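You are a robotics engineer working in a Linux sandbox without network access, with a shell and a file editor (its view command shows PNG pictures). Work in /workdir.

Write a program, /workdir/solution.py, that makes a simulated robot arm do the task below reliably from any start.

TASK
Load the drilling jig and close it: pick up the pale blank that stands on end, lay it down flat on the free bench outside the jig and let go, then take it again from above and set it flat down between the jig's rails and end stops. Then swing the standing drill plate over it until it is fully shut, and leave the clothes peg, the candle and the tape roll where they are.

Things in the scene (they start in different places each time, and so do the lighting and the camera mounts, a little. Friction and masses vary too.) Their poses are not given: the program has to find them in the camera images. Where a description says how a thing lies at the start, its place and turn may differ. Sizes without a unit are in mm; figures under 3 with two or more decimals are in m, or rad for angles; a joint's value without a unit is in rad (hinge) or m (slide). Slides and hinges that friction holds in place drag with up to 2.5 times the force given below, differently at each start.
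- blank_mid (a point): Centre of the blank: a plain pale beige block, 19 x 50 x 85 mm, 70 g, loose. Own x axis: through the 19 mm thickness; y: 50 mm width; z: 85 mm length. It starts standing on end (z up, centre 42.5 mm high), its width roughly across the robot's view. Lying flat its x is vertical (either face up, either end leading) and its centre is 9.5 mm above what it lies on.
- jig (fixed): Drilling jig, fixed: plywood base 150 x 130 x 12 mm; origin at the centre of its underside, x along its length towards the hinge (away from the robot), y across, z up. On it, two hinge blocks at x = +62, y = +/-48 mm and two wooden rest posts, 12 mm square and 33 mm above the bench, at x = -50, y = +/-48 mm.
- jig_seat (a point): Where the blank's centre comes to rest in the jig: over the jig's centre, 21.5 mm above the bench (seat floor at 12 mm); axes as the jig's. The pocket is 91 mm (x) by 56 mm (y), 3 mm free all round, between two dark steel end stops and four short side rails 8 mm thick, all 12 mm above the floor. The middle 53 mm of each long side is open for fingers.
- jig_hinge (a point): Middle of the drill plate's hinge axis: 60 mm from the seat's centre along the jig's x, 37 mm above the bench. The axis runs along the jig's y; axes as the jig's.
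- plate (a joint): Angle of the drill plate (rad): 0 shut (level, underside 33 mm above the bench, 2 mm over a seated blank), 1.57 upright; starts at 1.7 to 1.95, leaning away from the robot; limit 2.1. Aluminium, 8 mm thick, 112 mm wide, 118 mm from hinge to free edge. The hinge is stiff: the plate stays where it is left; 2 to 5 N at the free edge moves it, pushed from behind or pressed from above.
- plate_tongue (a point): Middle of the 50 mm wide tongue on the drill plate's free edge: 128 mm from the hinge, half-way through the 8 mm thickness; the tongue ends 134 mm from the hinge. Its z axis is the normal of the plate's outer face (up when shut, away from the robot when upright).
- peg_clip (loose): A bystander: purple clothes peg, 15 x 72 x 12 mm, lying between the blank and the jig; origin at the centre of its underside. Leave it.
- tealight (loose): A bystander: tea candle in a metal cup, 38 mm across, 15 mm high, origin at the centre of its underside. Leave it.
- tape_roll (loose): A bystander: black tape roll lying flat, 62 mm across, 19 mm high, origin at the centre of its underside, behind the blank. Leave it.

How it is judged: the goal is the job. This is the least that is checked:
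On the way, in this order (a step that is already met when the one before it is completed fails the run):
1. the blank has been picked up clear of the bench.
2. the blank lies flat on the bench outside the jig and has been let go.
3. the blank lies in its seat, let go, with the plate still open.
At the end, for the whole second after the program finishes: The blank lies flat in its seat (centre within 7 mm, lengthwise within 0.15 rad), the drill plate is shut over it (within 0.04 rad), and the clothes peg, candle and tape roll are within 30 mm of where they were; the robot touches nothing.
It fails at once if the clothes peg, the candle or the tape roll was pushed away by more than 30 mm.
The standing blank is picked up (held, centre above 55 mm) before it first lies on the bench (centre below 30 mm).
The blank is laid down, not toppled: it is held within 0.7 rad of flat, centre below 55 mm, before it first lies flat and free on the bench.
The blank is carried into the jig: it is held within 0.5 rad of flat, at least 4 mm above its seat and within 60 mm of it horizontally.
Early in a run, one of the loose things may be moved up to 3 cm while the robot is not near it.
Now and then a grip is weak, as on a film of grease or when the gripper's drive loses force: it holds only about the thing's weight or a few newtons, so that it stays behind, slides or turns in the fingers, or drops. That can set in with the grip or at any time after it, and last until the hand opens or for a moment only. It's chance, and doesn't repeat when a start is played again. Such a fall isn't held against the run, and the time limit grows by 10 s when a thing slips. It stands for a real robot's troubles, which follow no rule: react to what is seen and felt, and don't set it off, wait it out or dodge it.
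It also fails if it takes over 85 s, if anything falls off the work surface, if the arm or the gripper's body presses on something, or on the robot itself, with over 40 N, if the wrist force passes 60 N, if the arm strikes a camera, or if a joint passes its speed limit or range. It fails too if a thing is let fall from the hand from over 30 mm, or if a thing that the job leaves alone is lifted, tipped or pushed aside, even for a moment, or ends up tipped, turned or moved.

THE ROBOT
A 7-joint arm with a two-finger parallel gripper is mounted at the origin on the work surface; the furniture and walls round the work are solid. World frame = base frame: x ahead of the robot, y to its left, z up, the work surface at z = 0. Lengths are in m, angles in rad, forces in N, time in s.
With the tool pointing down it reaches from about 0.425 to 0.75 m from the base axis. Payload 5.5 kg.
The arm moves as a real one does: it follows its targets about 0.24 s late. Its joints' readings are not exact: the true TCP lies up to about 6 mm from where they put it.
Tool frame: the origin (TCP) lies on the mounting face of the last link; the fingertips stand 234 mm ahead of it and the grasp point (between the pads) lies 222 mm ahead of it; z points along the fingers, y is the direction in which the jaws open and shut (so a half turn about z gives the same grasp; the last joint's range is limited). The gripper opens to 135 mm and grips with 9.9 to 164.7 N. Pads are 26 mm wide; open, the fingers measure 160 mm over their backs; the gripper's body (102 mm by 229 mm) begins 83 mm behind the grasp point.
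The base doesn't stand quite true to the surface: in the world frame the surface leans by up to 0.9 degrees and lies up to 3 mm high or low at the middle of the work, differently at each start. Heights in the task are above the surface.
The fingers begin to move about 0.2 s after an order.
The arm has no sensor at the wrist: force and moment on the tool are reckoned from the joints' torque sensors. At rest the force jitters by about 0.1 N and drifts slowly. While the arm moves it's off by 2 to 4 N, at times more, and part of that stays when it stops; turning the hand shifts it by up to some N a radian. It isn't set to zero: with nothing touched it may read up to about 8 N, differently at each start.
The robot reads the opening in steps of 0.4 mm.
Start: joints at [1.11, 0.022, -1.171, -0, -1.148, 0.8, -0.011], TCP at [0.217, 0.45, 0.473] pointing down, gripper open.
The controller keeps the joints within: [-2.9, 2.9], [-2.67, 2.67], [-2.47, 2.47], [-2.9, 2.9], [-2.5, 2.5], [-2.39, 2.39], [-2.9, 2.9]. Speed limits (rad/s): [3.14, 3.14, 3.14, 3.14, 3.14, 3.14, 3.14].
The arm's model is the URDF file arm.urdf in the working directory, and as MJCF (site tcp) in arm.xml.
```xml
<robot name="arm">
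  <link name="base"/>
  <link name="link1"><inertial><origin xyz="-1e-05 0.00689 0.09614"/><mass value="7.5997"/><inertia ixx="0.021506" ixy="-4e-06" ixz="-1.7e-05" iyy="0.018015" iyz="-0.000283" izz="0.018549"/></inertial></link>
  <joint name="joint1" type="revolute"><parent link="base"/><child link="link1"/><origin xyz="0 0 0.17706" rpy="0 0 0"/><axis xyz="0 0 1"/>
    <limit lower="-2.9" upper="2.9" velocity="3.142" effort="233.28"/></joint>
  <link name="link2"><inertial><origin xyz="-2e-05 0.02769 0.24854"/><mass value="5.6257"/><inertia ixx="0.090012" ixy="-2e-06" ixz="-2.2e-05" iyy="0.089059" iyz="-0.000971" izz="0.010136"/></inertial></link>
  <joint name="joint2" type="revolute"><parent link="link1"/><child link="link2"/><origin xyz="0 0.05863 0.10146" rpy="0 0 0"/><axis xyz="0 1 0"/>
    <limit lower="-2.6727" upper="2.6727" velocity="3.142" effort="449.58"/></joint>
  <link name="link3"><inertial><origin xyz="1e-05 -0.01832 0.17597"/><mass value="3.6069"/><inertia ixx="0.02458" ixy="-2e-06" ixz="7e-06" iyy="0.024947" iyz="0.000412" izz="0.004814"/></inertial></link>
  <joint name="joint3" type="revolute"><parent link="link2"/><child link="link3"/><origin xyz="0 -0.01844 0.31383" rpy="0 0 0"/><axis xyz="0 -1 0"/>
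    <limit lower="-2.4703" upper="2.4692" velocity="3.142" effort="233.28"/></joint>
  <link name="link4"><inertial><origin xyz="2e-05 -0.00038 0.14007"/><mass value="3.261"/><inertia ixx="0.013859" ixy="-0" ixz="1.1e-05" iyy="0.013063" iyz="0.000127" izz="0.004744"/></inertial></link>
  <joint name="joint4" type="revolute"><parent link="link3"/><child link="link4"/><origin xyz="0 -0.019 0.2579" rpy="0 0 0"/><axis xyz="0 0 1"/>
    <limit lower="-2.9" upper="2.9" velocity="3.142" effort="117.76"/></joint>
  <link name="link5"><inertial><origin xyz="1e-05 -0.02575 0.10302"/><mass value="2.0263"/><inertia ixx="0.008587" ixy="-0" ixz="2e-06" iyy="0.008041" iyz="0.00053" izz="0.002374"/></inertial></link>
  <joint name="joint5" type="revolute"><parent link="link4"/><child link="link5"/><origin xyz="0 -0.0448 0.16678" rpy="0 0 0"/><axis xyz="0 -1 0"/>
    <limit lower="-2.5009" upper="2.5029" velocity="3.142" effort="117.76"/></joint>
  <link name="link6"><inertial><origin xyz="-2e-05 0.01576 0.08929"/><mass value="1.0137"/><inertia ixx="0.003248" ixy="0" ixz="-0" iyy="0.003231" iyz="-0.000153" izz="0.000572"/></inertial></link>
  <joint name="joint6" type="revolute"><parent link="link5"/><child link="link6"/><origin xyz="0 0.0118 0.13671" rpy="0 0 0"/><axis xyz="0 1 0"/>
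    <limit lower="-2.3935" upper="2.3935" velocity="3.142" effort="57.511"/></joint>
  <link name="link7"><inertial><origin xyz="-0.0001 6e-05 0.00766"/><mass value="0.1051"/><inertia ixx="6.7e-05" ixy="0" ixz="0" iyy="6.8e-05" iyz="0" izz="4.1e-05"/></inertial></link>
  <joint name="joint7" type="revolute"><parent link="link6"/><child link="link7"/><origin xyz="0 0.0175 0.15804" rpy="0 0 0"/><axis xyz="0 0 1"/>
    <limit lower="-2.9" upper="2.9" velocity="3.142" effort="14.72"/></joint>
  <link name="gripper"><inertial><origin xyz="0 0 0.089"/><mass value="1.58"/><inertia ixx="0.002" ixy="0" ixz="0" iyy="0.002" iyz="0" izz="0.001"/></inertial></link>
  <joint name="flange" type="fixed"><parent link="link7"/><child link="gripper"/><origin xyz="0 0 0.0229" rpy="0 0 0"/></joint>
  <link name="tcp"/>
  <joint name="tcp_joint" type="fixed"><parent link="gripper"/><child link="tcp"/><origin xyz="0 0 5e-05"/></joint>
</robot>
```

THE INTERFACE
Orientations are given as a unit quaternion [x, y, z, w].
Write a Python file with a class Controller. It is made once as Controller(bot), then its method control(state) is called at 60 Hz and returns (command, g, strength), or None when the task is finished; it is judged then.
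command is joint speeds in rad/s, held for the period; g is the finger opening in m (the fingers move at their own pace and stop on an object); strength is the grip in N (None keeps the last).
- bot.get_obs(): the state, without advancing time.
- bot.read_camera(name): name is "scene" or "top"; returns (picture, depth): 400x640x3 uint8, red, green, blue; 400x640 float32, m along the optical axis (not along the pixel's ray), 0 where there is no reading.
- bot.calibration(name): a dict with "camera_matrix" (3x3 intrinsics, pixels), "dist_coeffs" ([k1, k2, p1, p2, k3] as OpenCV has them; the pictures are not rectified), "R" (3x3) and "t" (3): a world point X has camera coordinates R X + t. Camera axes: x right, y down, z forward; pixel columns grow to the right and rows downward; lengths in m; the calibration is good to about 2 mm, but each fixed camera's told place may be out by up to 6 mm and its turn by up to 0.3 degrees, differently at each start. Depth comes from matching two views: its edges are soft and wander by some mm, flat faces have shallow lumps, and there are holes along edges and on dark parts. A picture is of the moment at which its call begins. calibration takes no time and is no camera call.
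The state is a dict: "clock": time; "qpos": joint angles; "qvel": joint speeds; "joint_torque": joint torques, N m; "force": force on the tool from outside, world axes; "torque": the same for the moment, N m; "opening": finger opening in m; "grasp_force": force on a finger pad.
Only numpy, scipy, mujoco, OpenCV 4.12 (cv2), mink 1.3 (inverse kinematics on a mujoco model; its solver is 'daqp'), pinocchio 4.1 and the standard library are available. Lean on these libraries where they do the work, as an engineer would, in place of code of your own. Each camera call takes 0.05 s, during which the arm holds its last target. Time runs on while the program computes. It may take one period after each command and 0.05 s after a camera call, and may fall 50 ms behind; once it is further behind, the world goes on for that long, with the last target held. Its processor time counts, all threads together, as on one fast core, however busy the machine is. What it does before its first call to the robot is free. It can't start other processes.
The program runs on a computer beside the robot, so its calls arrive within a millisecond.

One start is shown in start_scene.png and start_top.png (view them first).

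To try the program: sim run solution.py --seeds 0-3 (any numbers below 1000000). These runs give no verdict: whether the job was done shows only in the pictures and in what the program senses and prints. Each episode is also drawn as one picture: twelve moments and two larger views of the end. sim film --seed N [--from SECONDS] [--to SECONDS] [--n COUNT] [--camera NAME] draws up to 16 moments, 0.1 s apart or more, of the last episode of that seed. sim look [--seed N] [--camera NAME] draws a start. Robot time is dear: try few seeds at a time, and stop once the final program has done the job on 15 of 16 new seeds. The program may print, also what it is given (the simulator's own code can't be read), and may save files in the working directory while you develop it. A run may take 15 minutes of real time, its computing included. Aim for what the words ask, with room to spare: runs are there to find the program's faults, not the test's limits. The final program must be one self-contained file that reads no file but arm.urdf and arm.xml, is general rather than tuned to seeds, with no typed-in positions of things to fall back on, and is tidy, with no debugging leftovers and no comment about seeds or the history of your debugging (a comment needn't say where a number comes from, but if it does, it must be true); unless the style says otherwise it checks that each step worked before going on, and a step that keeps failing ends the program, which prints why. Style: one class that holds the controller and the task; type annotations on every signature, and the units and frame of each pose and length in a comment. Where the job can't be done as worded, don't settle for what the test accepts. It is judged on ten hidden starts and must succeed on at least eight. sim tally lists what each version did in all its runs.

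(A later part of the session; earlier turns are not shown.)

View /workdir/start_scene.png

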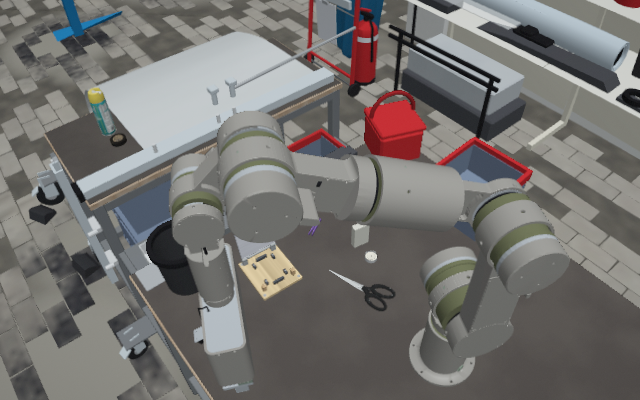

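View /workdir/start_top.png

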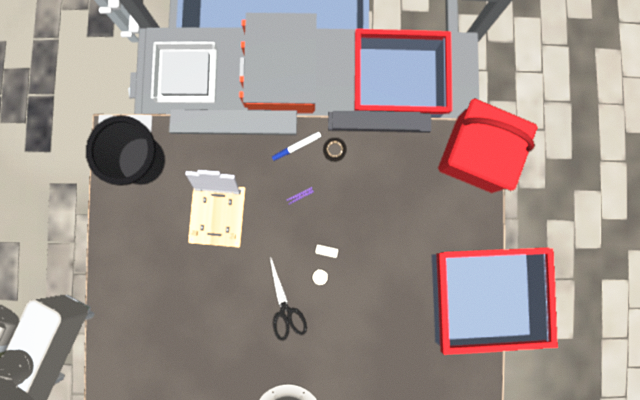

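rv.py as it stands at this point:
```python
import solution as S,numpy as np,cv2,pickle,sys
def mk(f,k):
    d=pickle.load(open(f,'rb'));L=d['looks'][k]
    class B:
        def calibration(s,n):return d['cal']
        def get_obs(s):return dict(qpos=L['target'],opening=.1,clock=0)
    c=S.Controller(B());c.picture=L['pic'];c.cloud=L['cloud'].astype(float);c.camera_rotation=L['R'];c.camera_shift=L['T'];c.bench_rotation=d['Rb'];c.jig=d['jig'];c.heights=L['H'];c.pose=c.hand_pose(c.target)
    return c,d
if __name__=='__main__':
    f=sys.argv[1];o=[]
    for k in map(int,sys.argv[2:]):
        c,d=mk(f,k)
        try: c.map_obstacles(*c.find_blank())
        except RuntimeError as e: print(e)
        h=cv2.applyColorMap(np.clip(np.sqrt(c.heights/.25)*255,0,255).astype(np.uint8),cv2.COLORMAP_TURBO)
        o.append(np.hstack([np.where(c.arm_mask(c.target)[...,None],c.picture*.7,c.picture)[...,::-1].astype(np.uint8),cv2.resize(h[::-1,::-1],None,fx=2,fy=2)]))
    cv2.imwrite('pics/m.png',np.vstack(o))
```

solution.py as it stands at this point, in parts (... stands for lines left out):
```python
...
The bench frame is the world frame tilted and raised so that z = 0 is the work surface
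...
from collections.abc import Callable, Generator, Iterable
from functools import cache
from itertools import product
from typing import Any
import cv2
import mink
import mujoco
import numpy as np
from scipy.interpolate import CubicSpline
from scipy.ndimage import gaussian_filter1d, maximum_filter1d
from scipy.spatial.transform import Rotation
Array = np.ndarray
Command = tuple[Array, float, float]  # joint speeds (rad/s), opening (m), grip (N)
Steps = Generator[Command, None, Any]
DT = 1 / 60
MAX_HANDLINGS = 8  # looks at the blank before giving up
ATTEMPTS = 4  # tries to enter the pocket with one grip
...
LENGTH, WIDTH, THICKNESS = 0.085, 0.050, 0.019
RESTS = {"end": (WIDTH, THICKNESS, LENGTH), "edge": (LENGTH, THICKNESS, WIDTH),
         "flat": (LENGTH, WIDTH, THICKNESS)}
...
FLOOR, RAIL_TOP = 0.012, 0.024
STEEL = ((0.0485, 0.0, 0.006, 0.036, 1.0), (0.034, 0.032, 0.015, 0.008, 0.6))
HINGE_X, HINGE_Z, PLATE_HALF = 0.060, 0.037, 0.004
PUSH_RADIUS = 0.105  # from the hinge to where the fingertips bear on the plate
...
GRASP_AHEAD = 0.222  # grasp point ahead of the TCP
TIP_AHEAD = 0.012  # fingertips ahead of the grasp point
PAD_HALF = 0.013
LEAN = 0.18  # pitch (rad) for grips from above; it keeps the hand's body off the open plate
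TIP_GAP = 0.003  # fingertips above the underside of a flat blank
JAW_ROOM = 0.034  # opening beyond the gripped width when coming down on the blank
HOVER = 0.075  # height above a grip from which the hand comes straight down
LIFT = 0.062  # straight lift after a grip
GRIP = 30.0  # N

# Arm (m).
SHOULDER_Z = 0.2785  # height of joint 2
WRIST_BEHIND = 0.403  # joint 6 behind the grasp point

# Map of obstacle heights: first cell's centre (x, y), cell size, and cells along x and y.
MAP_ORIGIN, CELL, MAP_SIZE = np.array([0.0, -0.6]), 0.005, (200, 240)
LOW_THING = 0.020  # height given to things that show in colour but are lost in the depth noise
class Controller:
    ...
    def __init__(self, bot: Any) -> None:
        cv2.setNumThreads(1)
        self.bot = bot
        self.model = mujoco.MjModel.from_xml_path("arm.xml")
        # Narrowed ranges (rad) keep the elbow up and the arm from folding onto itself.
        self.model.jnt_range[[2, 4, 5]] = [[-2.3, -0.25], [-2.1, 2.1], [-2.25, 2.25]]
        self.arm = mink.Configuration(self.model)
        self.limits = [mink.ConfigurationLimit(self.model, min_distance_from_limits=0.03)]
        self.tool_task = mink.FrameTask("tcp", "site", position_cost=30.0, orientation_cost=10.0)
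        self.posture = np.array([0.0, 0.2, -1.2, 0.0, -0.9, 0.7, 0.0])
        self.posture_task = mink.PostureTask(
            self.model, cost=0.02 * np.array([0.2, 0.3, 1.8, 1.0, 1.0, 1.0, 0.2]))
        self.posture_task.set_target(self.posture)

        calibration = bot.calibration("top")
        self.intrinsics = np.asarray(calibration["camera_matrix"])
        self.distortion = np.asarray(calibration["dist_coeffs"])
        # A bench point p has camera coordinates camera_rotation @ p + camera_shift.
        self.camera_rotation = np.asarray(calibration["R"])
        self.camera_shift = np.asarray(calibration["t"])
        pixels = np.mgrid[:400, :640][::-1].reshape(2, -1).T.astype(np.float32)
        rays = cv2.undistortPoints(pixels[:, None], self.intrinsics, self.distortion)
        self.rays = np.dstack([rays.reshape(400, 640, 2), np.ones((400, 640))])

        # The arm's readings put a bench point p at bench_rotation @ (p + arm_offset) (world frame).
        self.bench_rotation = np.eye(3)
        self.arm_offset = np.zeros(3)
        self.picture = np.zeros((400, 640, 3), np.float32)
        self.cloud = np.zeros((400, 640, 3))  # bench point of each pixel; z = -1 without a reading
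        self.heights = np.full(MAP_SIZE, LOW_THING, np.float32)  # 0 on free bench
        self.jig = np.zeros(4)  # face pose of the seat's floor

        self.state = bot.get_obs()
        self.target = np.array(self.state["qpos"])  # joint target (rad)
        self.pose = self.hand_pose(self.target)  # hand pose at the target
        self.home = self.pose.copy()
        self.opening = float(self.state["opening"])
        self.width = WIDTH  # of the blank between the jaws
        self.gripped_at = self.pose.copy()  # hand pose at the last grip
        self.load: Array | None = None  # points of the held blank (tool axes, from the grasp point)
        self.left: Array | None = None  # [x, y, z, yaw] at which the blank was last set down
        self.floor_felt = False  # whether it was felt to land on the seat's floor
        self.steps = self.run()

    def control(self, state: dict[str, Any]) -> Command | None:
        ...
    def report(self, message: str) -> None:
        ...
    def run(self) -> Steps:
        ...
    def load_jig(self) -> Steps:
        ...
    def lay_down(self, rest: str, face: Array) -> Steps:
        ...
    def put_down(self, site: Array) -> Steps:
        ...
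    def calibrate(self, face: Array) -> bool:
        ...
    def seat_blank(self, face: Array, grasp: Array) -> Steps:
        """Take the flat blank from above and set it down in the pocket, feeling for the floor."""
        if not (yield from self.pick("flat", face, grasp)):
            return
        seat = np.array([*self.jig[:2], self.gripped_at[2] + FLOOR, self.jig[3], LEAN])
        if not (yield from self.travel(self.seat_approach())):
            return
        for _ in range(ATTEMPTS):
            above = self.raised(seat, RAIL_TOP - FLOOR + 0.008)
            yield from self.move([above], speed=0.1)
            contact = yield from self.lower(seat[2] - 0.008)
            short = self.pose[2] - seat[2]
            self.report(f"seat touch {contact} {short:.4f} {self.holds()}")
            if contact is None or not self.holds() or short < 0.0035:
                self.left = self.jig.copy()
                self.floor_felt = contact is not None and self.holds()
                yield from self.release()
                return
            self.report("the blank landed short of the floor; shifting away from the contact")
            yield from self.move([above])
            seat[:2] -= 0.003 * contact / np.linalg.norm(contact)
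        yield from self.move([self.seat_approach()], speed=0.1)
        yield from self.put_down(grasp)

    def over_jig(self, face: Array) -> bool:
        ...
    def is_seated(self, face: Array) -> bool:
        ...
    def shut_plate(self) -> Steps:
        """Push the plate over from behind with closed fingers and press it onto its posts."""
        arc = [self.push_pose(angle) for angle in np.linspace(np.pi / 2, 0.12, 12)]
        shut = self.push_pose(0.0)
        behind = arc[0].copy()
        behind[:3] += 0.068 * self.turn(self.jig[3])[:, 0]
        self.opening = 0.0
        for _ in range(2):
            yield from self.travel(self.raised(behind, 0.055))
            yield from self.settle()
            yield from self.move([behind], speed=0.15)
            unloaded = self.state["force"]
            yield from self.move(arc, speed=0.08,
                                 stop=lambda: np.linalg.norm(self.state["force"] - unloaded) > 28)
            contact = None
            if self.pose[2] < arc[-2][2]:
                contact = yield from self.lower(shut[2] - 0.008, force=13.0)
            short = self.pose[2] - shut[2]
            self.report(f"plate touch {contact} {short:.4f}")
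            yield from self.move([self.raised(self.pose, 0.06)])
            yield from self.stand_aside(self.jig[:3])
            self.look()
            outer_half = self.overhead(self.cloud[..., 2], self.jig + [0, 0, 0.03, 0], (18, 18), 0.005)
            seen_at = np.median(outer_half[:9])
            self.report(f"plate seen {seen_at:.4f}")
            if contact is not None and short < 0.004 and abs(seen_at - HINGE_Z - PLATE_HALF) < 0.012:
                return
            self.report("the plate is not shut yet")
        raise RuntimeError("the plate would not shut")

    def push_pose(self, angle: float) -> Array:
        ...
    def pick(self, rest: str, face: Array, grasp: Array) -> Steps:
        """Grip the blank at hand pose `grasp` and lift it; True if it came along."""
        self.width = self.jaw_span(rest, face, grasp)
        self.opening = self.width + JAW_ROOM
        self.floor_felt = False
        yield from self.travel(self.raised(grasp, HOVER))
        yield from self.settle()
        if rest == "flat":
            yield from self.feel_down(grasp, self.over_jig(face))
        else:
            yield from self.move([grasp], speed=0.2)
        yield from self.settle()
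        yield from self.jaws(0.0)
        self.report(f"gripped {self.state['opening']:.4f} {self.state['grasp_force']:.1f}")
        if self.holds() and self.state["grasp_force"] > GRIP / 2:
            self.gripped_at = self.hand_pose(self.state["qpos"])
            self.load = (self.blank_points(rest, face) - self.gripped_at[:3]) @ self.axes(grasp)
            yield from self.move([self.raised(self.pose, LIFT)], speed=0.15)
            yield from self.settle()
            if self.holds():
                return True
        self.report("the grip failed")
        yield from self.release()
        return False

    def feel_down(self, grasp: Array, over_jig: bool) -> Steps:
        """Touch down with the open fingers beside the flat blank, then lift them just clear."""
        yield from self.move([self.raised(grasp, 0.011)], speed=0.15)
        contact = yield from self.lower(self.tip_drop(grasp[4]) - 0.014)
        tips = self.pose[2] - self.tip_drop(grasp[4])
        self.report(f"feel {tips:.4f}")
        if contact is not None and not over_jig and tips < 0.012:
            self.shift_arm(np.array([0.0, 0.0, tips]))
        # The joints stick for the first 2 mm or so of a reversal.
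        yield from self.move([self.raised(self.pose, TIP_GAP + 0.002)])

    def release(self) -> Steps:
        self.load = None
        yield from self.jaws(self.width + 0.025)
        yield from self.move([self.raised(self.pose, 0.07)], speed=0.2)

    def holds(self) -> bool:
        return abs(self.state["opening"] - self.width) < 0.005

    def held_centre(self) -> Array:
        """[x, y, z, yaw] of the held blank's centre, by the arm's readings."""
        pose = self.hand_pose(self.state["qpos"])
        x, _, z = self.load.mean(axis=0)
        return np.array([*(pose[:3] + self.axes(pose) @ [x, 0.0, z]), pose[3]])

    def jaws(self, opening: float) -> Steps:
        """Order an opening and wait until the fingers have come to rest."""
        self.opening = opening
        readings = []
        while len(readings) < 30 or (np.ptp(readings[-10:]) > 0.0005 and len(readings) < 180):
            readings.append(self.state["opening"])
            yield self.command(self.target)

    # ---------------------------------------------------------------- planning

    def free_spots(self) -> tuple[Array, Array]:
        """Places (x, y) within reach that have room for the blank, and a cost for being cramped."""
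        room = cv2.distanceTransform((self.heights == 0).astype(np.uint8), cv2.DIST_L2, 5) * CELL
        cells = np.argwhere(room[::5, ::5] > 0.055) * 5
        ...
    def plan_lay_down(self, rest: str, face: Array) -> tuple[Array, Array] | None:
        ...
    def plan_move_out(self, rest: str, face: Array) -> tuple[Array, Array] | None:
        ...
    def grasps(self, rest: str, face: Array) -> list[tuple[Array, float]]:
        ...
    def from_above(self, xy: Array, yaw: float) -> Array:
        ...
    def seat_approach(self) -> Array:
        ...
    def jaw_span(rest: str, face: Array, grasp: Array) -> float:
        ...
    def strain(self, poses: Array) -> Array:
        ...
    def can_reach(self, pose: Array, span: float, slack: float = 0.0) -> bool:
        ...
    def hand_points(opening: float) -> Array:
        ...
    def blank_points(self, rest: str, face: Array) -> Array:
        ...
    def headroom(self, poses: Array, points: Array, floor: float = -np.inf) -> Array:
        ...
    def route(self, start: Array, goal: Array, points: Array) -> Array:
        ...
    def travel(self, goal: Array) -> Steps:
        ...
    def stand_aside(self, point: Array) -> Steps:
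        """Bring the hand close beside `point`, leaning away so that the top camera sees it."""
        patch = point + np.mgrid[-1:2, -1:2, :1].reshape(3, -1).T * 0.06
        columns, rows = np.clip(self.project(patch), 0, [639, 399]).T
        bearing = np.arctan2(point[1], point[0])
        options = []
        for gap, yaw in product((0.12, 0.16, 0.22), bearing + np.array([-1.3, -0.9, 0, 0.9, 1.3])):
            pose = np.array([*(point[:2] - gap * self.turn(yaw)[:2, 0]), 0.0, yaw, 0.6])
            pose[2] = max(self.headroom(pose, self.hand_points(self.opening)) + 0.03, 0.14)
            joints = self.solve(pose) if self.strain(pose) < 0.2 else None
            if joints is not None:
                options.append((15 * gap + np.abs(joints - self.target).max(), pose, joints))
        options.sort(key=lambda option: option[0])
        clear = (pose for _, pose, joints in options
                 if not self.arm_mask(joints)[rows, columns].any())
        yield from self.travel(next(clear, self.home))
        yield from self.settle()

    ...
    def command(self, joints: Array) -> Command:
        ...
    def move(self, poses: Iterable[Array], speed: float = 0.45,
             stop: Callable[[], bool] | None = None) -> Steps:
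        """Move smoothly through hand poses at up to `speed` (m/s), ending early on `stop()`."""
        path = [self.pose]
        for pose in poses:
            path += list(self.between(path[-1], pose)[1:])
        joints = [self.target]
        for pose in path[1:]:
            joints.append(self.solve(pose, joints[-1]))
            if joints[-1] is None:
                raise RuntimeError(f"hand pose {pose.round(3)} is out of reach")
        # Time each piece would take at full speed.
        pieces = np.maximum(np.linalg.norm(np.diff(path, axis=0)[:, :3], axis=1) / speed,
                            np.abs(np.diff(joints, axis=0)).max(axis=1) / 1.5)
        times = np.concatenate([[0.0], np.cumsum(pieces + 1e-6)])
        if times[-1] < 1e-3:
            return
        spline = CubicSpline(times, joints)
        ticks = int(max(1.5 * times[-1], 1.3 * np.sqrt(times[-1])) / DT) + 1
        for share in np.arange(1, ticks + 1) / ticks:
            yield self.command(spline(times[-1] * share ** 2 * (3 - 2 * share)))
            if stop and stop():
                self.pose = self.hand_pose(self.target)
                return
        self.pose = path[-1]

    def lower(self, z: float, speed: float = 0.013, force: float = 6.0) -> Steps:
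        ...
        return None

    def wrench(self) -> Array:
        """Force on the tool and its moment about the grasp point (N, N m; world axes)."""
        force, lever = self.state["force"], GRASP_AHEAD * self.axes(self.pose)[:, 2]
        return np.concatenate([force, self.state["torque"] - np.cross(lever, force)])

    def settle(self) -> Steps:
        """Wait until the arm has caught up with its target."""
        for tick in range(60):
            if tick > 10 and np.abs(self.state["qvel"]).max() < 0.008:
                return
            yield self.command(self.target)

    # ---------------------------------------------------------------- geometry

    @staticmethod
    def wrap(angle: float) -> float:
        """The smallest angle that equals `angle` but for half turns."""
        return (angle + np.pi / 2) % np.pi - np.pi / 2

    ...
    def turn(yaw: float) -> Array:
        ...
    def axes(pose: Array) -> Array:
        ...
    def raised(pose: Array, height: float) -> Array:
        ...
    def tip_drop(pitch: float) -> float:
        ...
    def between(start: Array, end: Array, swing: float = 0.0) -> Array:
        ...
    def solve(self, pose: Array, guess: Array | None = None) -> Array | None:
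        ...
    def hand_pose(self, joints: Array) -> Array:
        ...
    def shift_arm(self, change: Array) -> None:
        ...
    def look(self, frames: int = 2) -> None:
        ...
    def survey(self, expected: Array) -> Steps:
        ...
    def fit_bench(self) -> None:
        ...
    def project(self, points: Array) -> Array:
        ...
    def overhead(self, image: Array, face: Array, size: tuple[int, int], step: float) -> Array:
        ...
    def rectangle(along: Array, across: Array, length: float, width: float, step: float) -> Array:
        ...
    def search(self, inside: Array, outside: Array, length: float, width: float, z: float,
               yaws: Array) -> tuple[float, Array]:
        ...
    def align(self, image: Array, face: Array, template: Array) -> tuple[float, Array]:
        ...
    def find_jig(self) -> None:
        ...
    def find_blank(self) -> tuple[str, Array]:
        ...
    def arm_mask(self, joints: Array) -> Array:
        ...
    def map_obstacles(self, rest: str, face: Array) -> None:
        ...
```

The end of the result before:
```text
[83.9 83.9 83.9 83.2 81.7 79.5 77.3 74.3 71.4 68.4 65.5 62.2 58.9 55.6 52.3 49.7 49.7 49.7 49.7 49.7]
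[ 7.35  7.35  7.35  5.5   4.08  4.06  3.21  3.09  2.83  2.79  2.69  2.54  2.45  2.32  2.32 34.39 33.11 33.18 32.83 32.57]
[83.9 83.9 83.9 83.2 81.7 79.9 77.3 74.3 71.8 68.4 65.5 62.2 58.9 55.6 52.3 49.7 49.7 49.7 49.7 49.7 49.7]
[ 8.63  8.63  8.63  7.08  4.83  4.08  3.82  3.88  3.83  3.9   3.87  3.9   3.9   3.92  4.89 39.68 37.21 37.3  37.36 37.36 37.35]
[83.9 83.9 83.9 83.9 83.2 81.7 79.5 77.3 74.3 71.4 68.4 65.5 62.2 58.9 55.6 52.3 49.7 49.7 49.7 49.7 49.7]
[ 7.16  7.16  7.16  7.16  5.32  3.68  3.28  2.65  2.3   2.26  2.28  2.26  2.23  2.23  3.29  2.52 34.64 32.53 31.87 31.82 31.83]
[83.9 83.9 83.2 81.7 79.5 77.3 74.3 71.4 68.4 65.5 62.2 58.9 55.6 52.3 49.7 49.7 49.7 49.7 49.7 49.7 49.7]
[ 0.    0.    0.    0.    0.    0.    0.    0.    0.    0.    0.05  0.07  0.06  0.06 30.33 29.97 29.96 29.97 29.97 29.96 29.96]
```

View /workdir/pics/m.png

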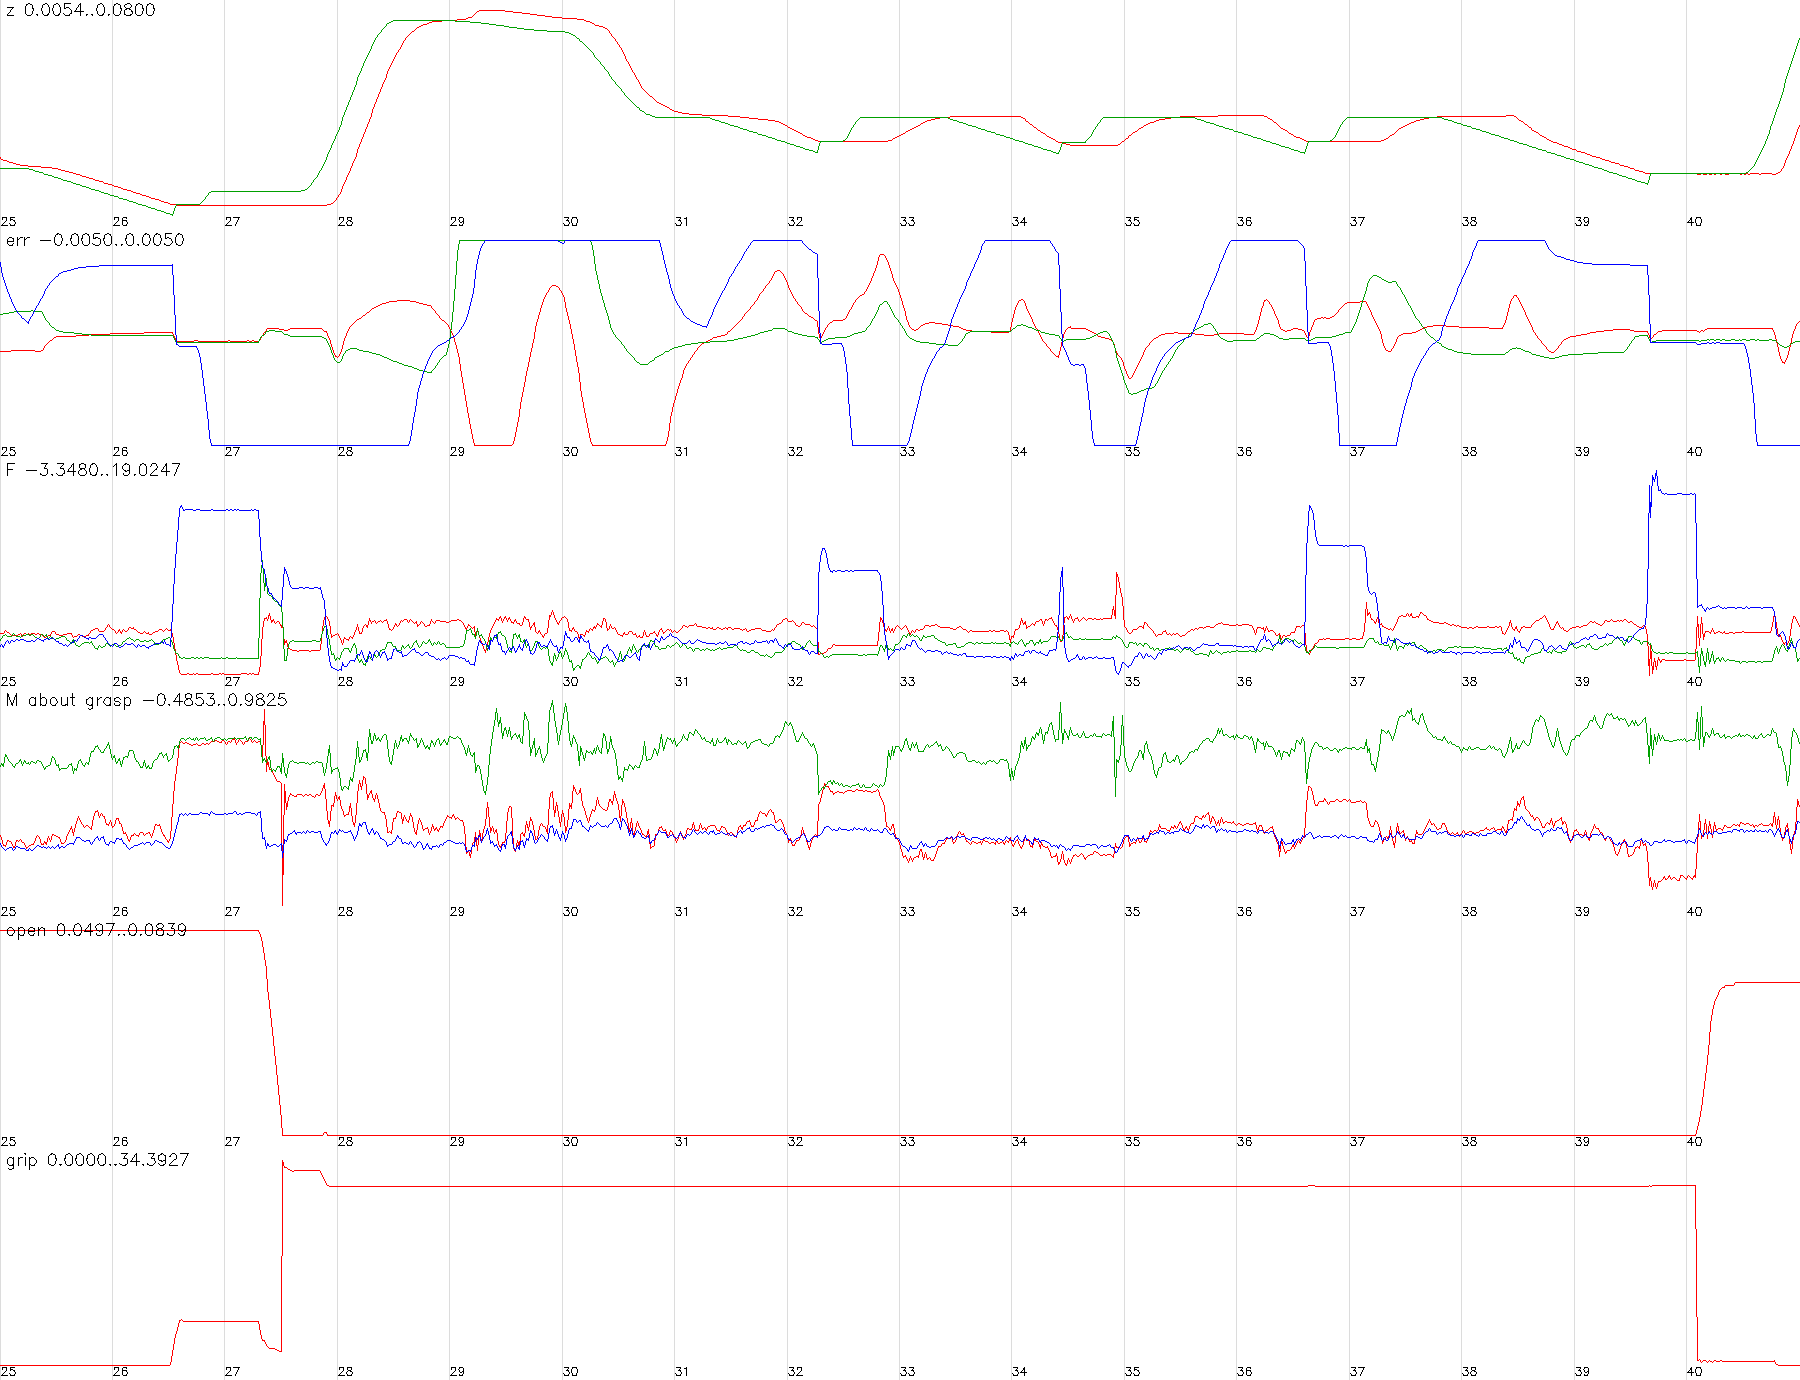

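```bash
cd /workdir; python3 - <<'E'
s=open('solution.py').read()
def rep(a,b):
    global s
    assert s.count(a)==1,a
    s=s.replace(a,b)
def block(a,b,new):
    global s
    i=s.index(a);j=s.index(b,i);s=s[:i]+new+s[j:]
block('        if not (yield from self.pick("flat", face, grasp)):','            short = self.pose[2] - seat[2]','''        if not (yield from self.pick("flat", face, grasp, gauge=True)):
            return
        along = (self.gripped_at[:3] - face[:3]) @ self.turn(grasp[3])[:, 0]
        seat = np.array([*self.jig[:2], self.gripped_at[2] + FLOOR, self.jig[3], LEAN])
        seat[:3] += along * self.turn(self.jig[3])[:, 0]
        if not (yield from self.travel(self.seat_approach())):
            return
        for _ in range(ATTEMPTS):
            # Well above the rails: the joints unstick one by one, which first swerves the hand.
            above = self.raised(seat, RAIL_TOP - FLOOR + 0.020)
            yield from self.move([above], speed=0.15)
            contact = yield from self.lower(seat[2] - 0.010, speed=0.016)
''')
block("    def pick(","        self.report(f\"gripped",'''    def pick(self, rest: str, face: Array, grasp: Array, gauge: bool = False) -> Steps:
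        """Grip the blank at hand pose `grasp` and lift it; True if it came along."""
        self.width = self.jaw_span(rest, face, grasp)
        self.opening = self.width + JAW_ROOM
        self.floor_felt = False
        if gauge:
            grasp = grasp + [*(GAUGE_SHIFT * self.turn(grasp[3])[:, 1]), 0.0, 0.0]
        yield from self.travel(self.raised(grasp, HOVER))
        yield from self.settle(0.1)
        if rest == "flat":
            grasp = yield from self.feel_down(grasp, self.over_jig(face))
        yield from self.move([grasp], speed=0.2)
        yield from self.settle()
        if gauge:
            yield from self.gauge_offset(face)
        yield from self.jaws(0.0)
''')
block("    def feel_down(","    def release(",'''    def feel_down(self, grasp: Array, over_jig: bool) -> Steps:
        """Touch down with the open fingers beside the flat blank; returns `grasp` at that height."""
        yield from self.move([self.raised(grasp, 0.011)], speed=0.2)
        contact = yield from self.lower(self.tip_drop(grasp[4]) - 0.014)
        tips = self.pose[2] - self.tip_drop(grasp[4])
        self.report(f"feel {tips:.4f}")
        if contact is not None and not over_jig and tips < 0.012:
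            self.shift_arm(np.array([0.0, 0.0, tips]))
        grasp = self.raised(grasp, self.pose[2] + TIP_GAP - grasp[2])
        # The joints stick on small reversals, so the hand comes back down from higher up.
        yield from self.move([self.raised(grasp, 0.018)])
        yield from self.settle(0.04)
        return grasp

    def gauge_offset(self, face: Array) -> Steps:
        """Correct the arm's offset across the jaws by the opening at which a pad meets the blank.

        The hand stands GAUGE_SHIFT to the left of the blank's centre, so the right pad is first.
        """
        if self.state["grasp_force"] > PAD_TOUCH:
            return
        for opening in np.arange(self.width + 0.024, self.width - 0.012, -0.03 * DT):
            self.opening = opening
            yield self.command(self.target)
            if self.state["grasp_force"] > PAD_TOUCH:
                pose = self.hand_pose(self.state["qpos"])
                across = self.turn(pose[3])[:, 1]
                error = (pose[:3] - face[:3]) @ across - (self.state["opening"] - self.width) / 2
                self.report(f"gauge {error:.4f} {self.state['grasp_force']:.2f}")
                if abs(error) < 0.006:
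                    self.shift_arm(error * across)
                return

''')
block("        yield from self.settle()\n        start, drop","        self.pose = self.hand_pose(self.target)\n        return None",'''        yield from self.settle(0.04)
        start, drop = self.target, self.pose[2] - z
        end = self.solve(self.raised(self.pose, -drop), start)
        if end is None:
            raise RuntimeError("the surface is out of reach")
        wrenches = []
        for share in np.linspace(0, 1, max(int(drop / speed / DT), 2)):
            yield self.command(start + share * (end - start))
            wrenches.append(self.wrench())
            before = np.mean(wrenches[-14:][:5], axis=0)  # a recent reading, as the sensing drifts
            if wrenches[-1][2] - before[2] > force or wrenches[-1][2] - wrenches[0][2] > 24:
                for joints in np.linspace(self.target, self.state["qpos"], 3)[1:]:
                    yield self.command(joints)
                    wrenches.append(self.wrench())
                _, _, push, about_x, about_y, _ = np.mean(wrenches[-3:], axis=0) - before
                self.pose = self.hand_pose(self.target)
                yield from self.settle()
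                return np.array([-about_y, about_x]) / max(push, force)
''')
block("    def settle(","    # ---------------------------------------------------------------- geometry",'''    def settle(self, speed: float = 0.008) -> Steps:
        """Wait while the arm catches up with its target, until no joint exceeds `speed` (rad/s)."""
        for tick in range(60):
            if tick > 10 and np.abs(self.state["qvel"]).max() < speed:
                return
            yield self.command(self.target)

''')
rep('''            yield from self.settle()
            if self.holds():''','''            yield from self.settle(0.06)
            if self.holds():''')
rep('''            yield from self.settle()
            yield from self.move([behind], speed=0.15)''','''            yield from self.settle(0.1)
            yield from self.move([behind], speed=0.2)''')
rep("self.move(arc, speed=0.08,","self.move(arc, speed=0.11,")
rep('''        yield from self.travel(next(clear, self.home))
        yield from self.settle()''','''        yield from self.travel(next(clear, self.home))
        yield from self.settle(0.06)''')
rep("GRIP = 30.0  # N\n","""GAUGE_SHIFT = 0.005  # how far off centre the hand stands to gauge the blank's place by touch
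GRIP = 30.0  # N
PAD_TOUCH = 0.04  # N
""")
open('solution.py','w').write(s)
E
cat solution.py devtail.py > dev.py; sim run dev.py --seeds 3,5,6,7 | grep -vE "scores|drawn|printed"
```

```text
seed 3: ran (51.23 s, 3.82 s of it while the program computed)
  peaks (forces smoothed over 0.04 s; joint_speed as a share of its limit): {'wrist_N': 25.45, 'joint_speed': 0.47}
      0.1 s  jig [0.5235 0.0898 0.012  0.0647] match 0.97
      4.3 s  blank seen: end at [ 0.5028 -0.1451  0.085   1.3173]
      4.3 s  grasp [ 0.514 -0.148  0.046 -0.253 -0.611] site [ 0.45   0.3    0.021 -0.235  0.96 ]
      9.7 s  gripped 0.0497 30.0
     17.2 s  touch True -0.0014 True
     19.8 s  blank seen: flat at [0.4546 0.2925 0.019  2.9085]
     19.8 s  miss -0.0011 0.0073 askew 0.002
     24.5 s  feel 0.0008
     26.6 s  gauge -0.0010 0.11
     27.1 s  gripped 0.0497 30.0
     32.0 s  seat touch [0.03480952 0.03702188] 0.0108 True
     32.0 s  the blank landed short of the floor; shifting away from the contact
     35.2 s  seat touch [ 0.01552891 -0.01459516] -0.0006 True
     38.7 s  blank seen: flat at [0.5234 0.0918 0.031  0.0736]
     38.7 s  in jig frame [0.0001 0.002 ]
     47.2 s  plate touch [-0.01880513 -0.00595584] -0.0015
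     49.8 s  plate seen 0.0386
     49.8 s  done: the blank is seated and the plate is shut
    /workdir/data/r_20905414.pkl
seed 5: ran (57.53 s, 4.65 s of it while the program computed)
  peaks (forces smoothed over 0.04 s; joint_speed as a share of its limit): {'wrist_N': 25.98, 'joint_speed': 0.47}
      0.1 s  jig [ 0.3963  0.2374  0.012  -0.0747] match 0.96
      4.4 s  blank seen: end at [ 0.4191 -0.1088  0.085   1.4932]
      4.4 s  grasp [ 0.43  -0.11   0.046 -0.078 -0.785] site [ 0.25   0.35   0.021 -0.075  0.785]
     10.3 s  gripped 0.0004 0.0
     10.3 s  the grip failed
     14.9 s  blank seen: end at [ 0.3933 -0.097   0.085   1.4856]
     14.9 s  grasp [ 0.404 -0.098  0.046 -0.085 -0.785] site [ 0.25   0.35   0.021 -0.075  0.785]
     20.4 s  gripped 0.0497 30.0
     27.7 s  touch True -0.0008 True
     30.2 s  blank seen: flat at [ 0.2553  0.3482  0.019  -0.0794]
     30.2 s  miss -0.0009 0.0026 askew -0.005
     35.0 s  feel 0.0011
     37.1 s  gauge -0.0004 0.12
     37.6 s  gripped 0.0497 30.0
     42.9 s  seat touch [ 0.00445439 -0.0242608 ] 0.0003 True
     46.0 s  blank seen: flat at [ 0.3957  0.2405  0.031  -0.0686]
     46.0 s  in jig frame [-0.0008  0.003 ]
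     54.0 s  plate touch [-0.01559378 -0.01207372] -0.0003
     56.1 s  plate seen 0.0391
     56.1 s  done: the blank is seated and the plate is shut
    /workdir/data/r_20912540.pkl
seed 6: ran (72.39 s, 5.47 s of it while the program computed)
  peaks (forces smoothed over 0.04 s; joint_speed as a share of its limit): {'wrist_N': 24.61, 'joint_speed': 0.46}
      0.1 s  jig [ 0.4844  0.1439  0.012  -0.0287] match 0.96
      8.7 s  blank seen: end at [ 0.5397 -0.2729  0.085   1.6807]
      8.7 s  grasp [ 0.54  -0.273  0.069  0.11   0.   ] site [ 0.6   -0.25   0.069 -0.395  0.   ]
     14.8 s  gripped 0.0497 30.0
     19.9 s  touch True 0.0010 True
     23.0 s  blank seen: end at [ 0.599  -0.2469  0.085   1.1927]
     23.0 s  grasp [ 0.589 -0.243  0.046 -0.378  0.785] site [ 0.325  0.275  0.021 -0.029 -0.785]
     26.7 s  gripped 0.0497 30.0
     33.4 s  touch True 0.0062 True
     37.2 s  blank seen: flat at [ 0.3225  0.272   0.019  -0.0188]
     37.2 s  miss -0.0021 0.0032 askew 0.009
     41.8 s  feel 0.0045
     44.1 s  gauge 0.0013 0.06
     44.6 s  gripped 0.0497 30.0
     49.3 s  seat touch [ 0.01138904 -0.00521071] 0.0119 True
     49.3 s  the blank landed short of the floor; shifting away from the contact
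     51.6 s  seat touch [0.00698116 0.02947927] 0.0121 True
     51.6 s  the blank landed short of the floor; shifting away from the contact
     54.0 s  seat touch [-0.02544668 -0.00511669] 0.0120 True
     54.0 s  the blank landed short of the floor; shifting away from the contact
     57.2 s  seat touch [-0.0104682  -0.02382196] 0.0004 True
     60.5 s  blank seen: flat at [ 0.4851  0.1463  0.031  -0.0187]
     60.5 s  in jig frame [0.0006 0.0024]
     68.6 s  plate touch [-0.02055046  0.0015705 ] -0.0001
     71.0 s  plate seen 0.0392
     71.0 s  done: the blank is seated and the plate is shut
    /workdir/data/r_20928976.pkl
seed 7: ran (52.01 s, 3.94 s of it while the program computed)
  peaks (forces smoothed over 0.04 s; joint_speed as a share of its limit): {'wrist_N': 23.41, 'joint_speed': 0.47}
      0.0 s  jig [ 0.5029  0.1956  0.012  -0.0951] match 0.97
      4.4 s  blank seen: end at [ 0.5201 -0.1501  0.085   1.8883]
      4.4 s  grasp [ 0.51  -0.154  0.046  0.317  0.785] site [ 0.325  0.275  0.021 -0.095 -0.785]
     11.1 s  gripped 0.0497 30.0
     18.1 s  touch True -0.0001 True
     21.9 s  blank seen: flat at [0.3178 0.2736 0.019  3.0447]
     21.9 s  miss 0.0031 0.0023 askew -0.002
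     26.4 s  feel 0.0044
     28.7 s  gauge 0.0014 0.05
     29.2 s  gripped 0.0497 30.0
     33.9 s  seat touch [0.04344678 0.02683544] 0.0116 True
     33.9 s  the blank landed short of the floor; shifting away from the contact
     37.0 s  seat touch [ 0.00304122 -0.02413244] -0.0000 True
     40.2 s  blank seen: flat at [ 0.5012  0.1981  0.031  -0.0845]
     40.2 s  in jig frame [-0.0019  0.0023]
     48.4 s  plate touch [-0.01518593 -0.00257913] -0.0004
     50.6 s  plate seen 0.0395
     50.6 s  done: the blank is seated and the plate is shut
    /workdir/data/r_20908293.pkl
4 run
```

```bash
cd /workdir; cat > an5.py <<'E'
from rv import *
np.set_printoptions(suppress=True,linewidth=200,precision=3)
for f,tg,ts,e in(('20905414',26.6,31.5,4.2),('20912540',37.1,41.9,3.0),('20928976',44.1,48.8,3.45),('20908293',28.7,33.4,3.9),('19648387',20.2,25.,.5),('20503298',27.2,32.,3.2),('20498439',26.8,31.4,2.9)):
    c,d=mk(f'data/r_{f}.pkl',0);L=d['log'];print(f,e)
    for t in(tg,ts):
        i=np.searchsorted(L[:,0],t);q=L[i,1:8];c.arm_offset=L[i,30:33]
        # position of a play operator of half-width 2 mrad
        b=L[0,1:8].copy()
        for qq in L[:i,1:8]: b=np.clip(b,qq-.002,qq+.002)
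        p=c.hand_pose(q);print('  q',q,'dir',((q-b)/.002).round(1),'tau',L[i-5:i,33:40].mean(0).round(1),'jig',(p[:3]-c.jig[:3])@c.turn(c.jig[3])*1000)
E
python3 an5.py; python3 rv.py data/r_20928976.pkl 1
```

View /workdir/pics/m.png

```text
20905414 4.2
  q [ 0.726  0.095 -1.6   -0.159 -1.096  0.238  0.988] dir [-1.   1.  -1.  -0.7  0.9 -1.   1. ] tau [-10.  -14.4  24.2   0.2   7.2  -4.9   0.9] jig [-53.614 211.62    5.756]
  q [ 0.195 -0.053 -1.679 -0.025 -1.143  0.181  0.133] dir [-1.   1.1 -1.2  1.   1.  -1.3 -1. ] tau [-11.   -8.5  24.8   5.2   7.7  -5.3   0. ] jig [ 1.568  0.215 32.996]
20912540 3.0
  q [ 1.134 -0.17  -1.831 -0.165 -1.261  0.144  1.235] dir [-0.5  1.  -1.  -0.2  1.  -1.   1. ] tau [12.9 -2.6 25.1 -0.8  7.6 -5.7  1.1] jig [-148.605  105.552    5.668]
  q [ 0.655 -0.196 -1.8   -0.11  -1.242  0.152  0.743] dir [-1.   1.1 -1.2  1.   1.  -1.3  1. ] tau [-5.7 -1.5 25.1  3.2  7.9 -5.7  1. ] jig [ 0.923  0.841 30.863]
20928976 3.45
  q [ 0.865 -0.239 -1.884 -0.132 -1.281  0.108  0.901] dir [-0.3  1.  -1.   0.1  1.  -1.   1. ] tau [ 9.8  3.1 21.9 -9.1  5.6 -4.1  0.8] jig [-165.057  127.536    5.67 ]
  q [ 0.349 -0.091 -1.7   -0.062 -1.178  0.196  0.385] dir [-1.   1.1 -1.2  1.   1.  -1.3 -0.3] tau [-12.8  -5.   24.7   1.6   8.   -5.4   1.5] jig [ 1.439  0.484 33.431]
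20908293 3.9
  q [ 0.898 -0.251 -1.902 -0.155 -1.284  0.095  1.018] dir [-1.   1.  -1.  -0.1  1.  -1.   1. ] tau [-1.8  1.  25.6 -8.   8.7 -6.5  1.3] jig [-191.185   65.396    5.66 ]
  q [ 0.45  -0.009 -1.628 -0.09  -1.125  0.229  0.558] dir [-1.   1.1 -1.2  1.   1.  -1.3  0.3] tau [-8.5 -9.9 25.   3.9  8.3 -5.7  1.2] jig [ 1.224  0.692 33.407]
19648387 0.5
  q [ 0.661 -0.299 -1.952 -0.132 -1.163  0.204  0.885] dir [-1.   1.  -1.  -0.9  1.1 -1.   1. ] tau [ -5.5 -22.1  35.   -9.2   2.6  -0.2   0.8] jig [-182.858   13.506    1.988]
  q [ 0.352  0.066 -1.58  -0.087 -0.994  0.346  0.563] dir [-1.   1.1 -1.1  1.   1.  -1.2  1. ] tau [ 12.6 -15.5  26.5   0.3   7.7  -4.5   1. ] jig [ 0.725  0.108 27.139]
20503298 3.2
  q [ 0.781  0.171 -1.516 -0.145 -1.049  0.308  0.983] dir [-0.1  1.  -1.  -0.7  1.  -1.   1. ] tau [  6.4 -48.8  47.6 -13.3   5.2   3.3   0.7] jig [-32.058 187.242   2.155]
  q [ 0.444 -0.135 -1.753 -0.101 -1.213  0.171  0.622] dir [-1.   1.1 -1.2  1.   1.  -1.2 -1. ] tau [-12.2  -5.3  28.1   2.6   9.8  -6.8   0.8] jig [ 1.323  1.072 27.442]
20498439 2.9
  q [ 0.844 -0.116 -1.797 -0.172 -1.241  0.159  1.34 ] dir [-1.   1.  -0.8 -0.1  1.  -1.   1. ] tau [  9.4 -38.2  51.1 -12.    5.2   3.4   0.1] jig [-181.142   29.544    2.062]
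  q [ 0.464  0.084 -1.553 -0.098 -1.072  0.271  0.637] dir [-1.   1.1 -1.3  1.   1.  -1.2 -1. ] tau [-10.4 -17.4  28.8   4.4   9.5  -6.1   0.3] jig [ 1.768  1.393 28.851]
  0.0 s  scores {'end': 0.1, 'edge': 0.07, 'flat': 0.22} match 0.37
the blank was not found
```

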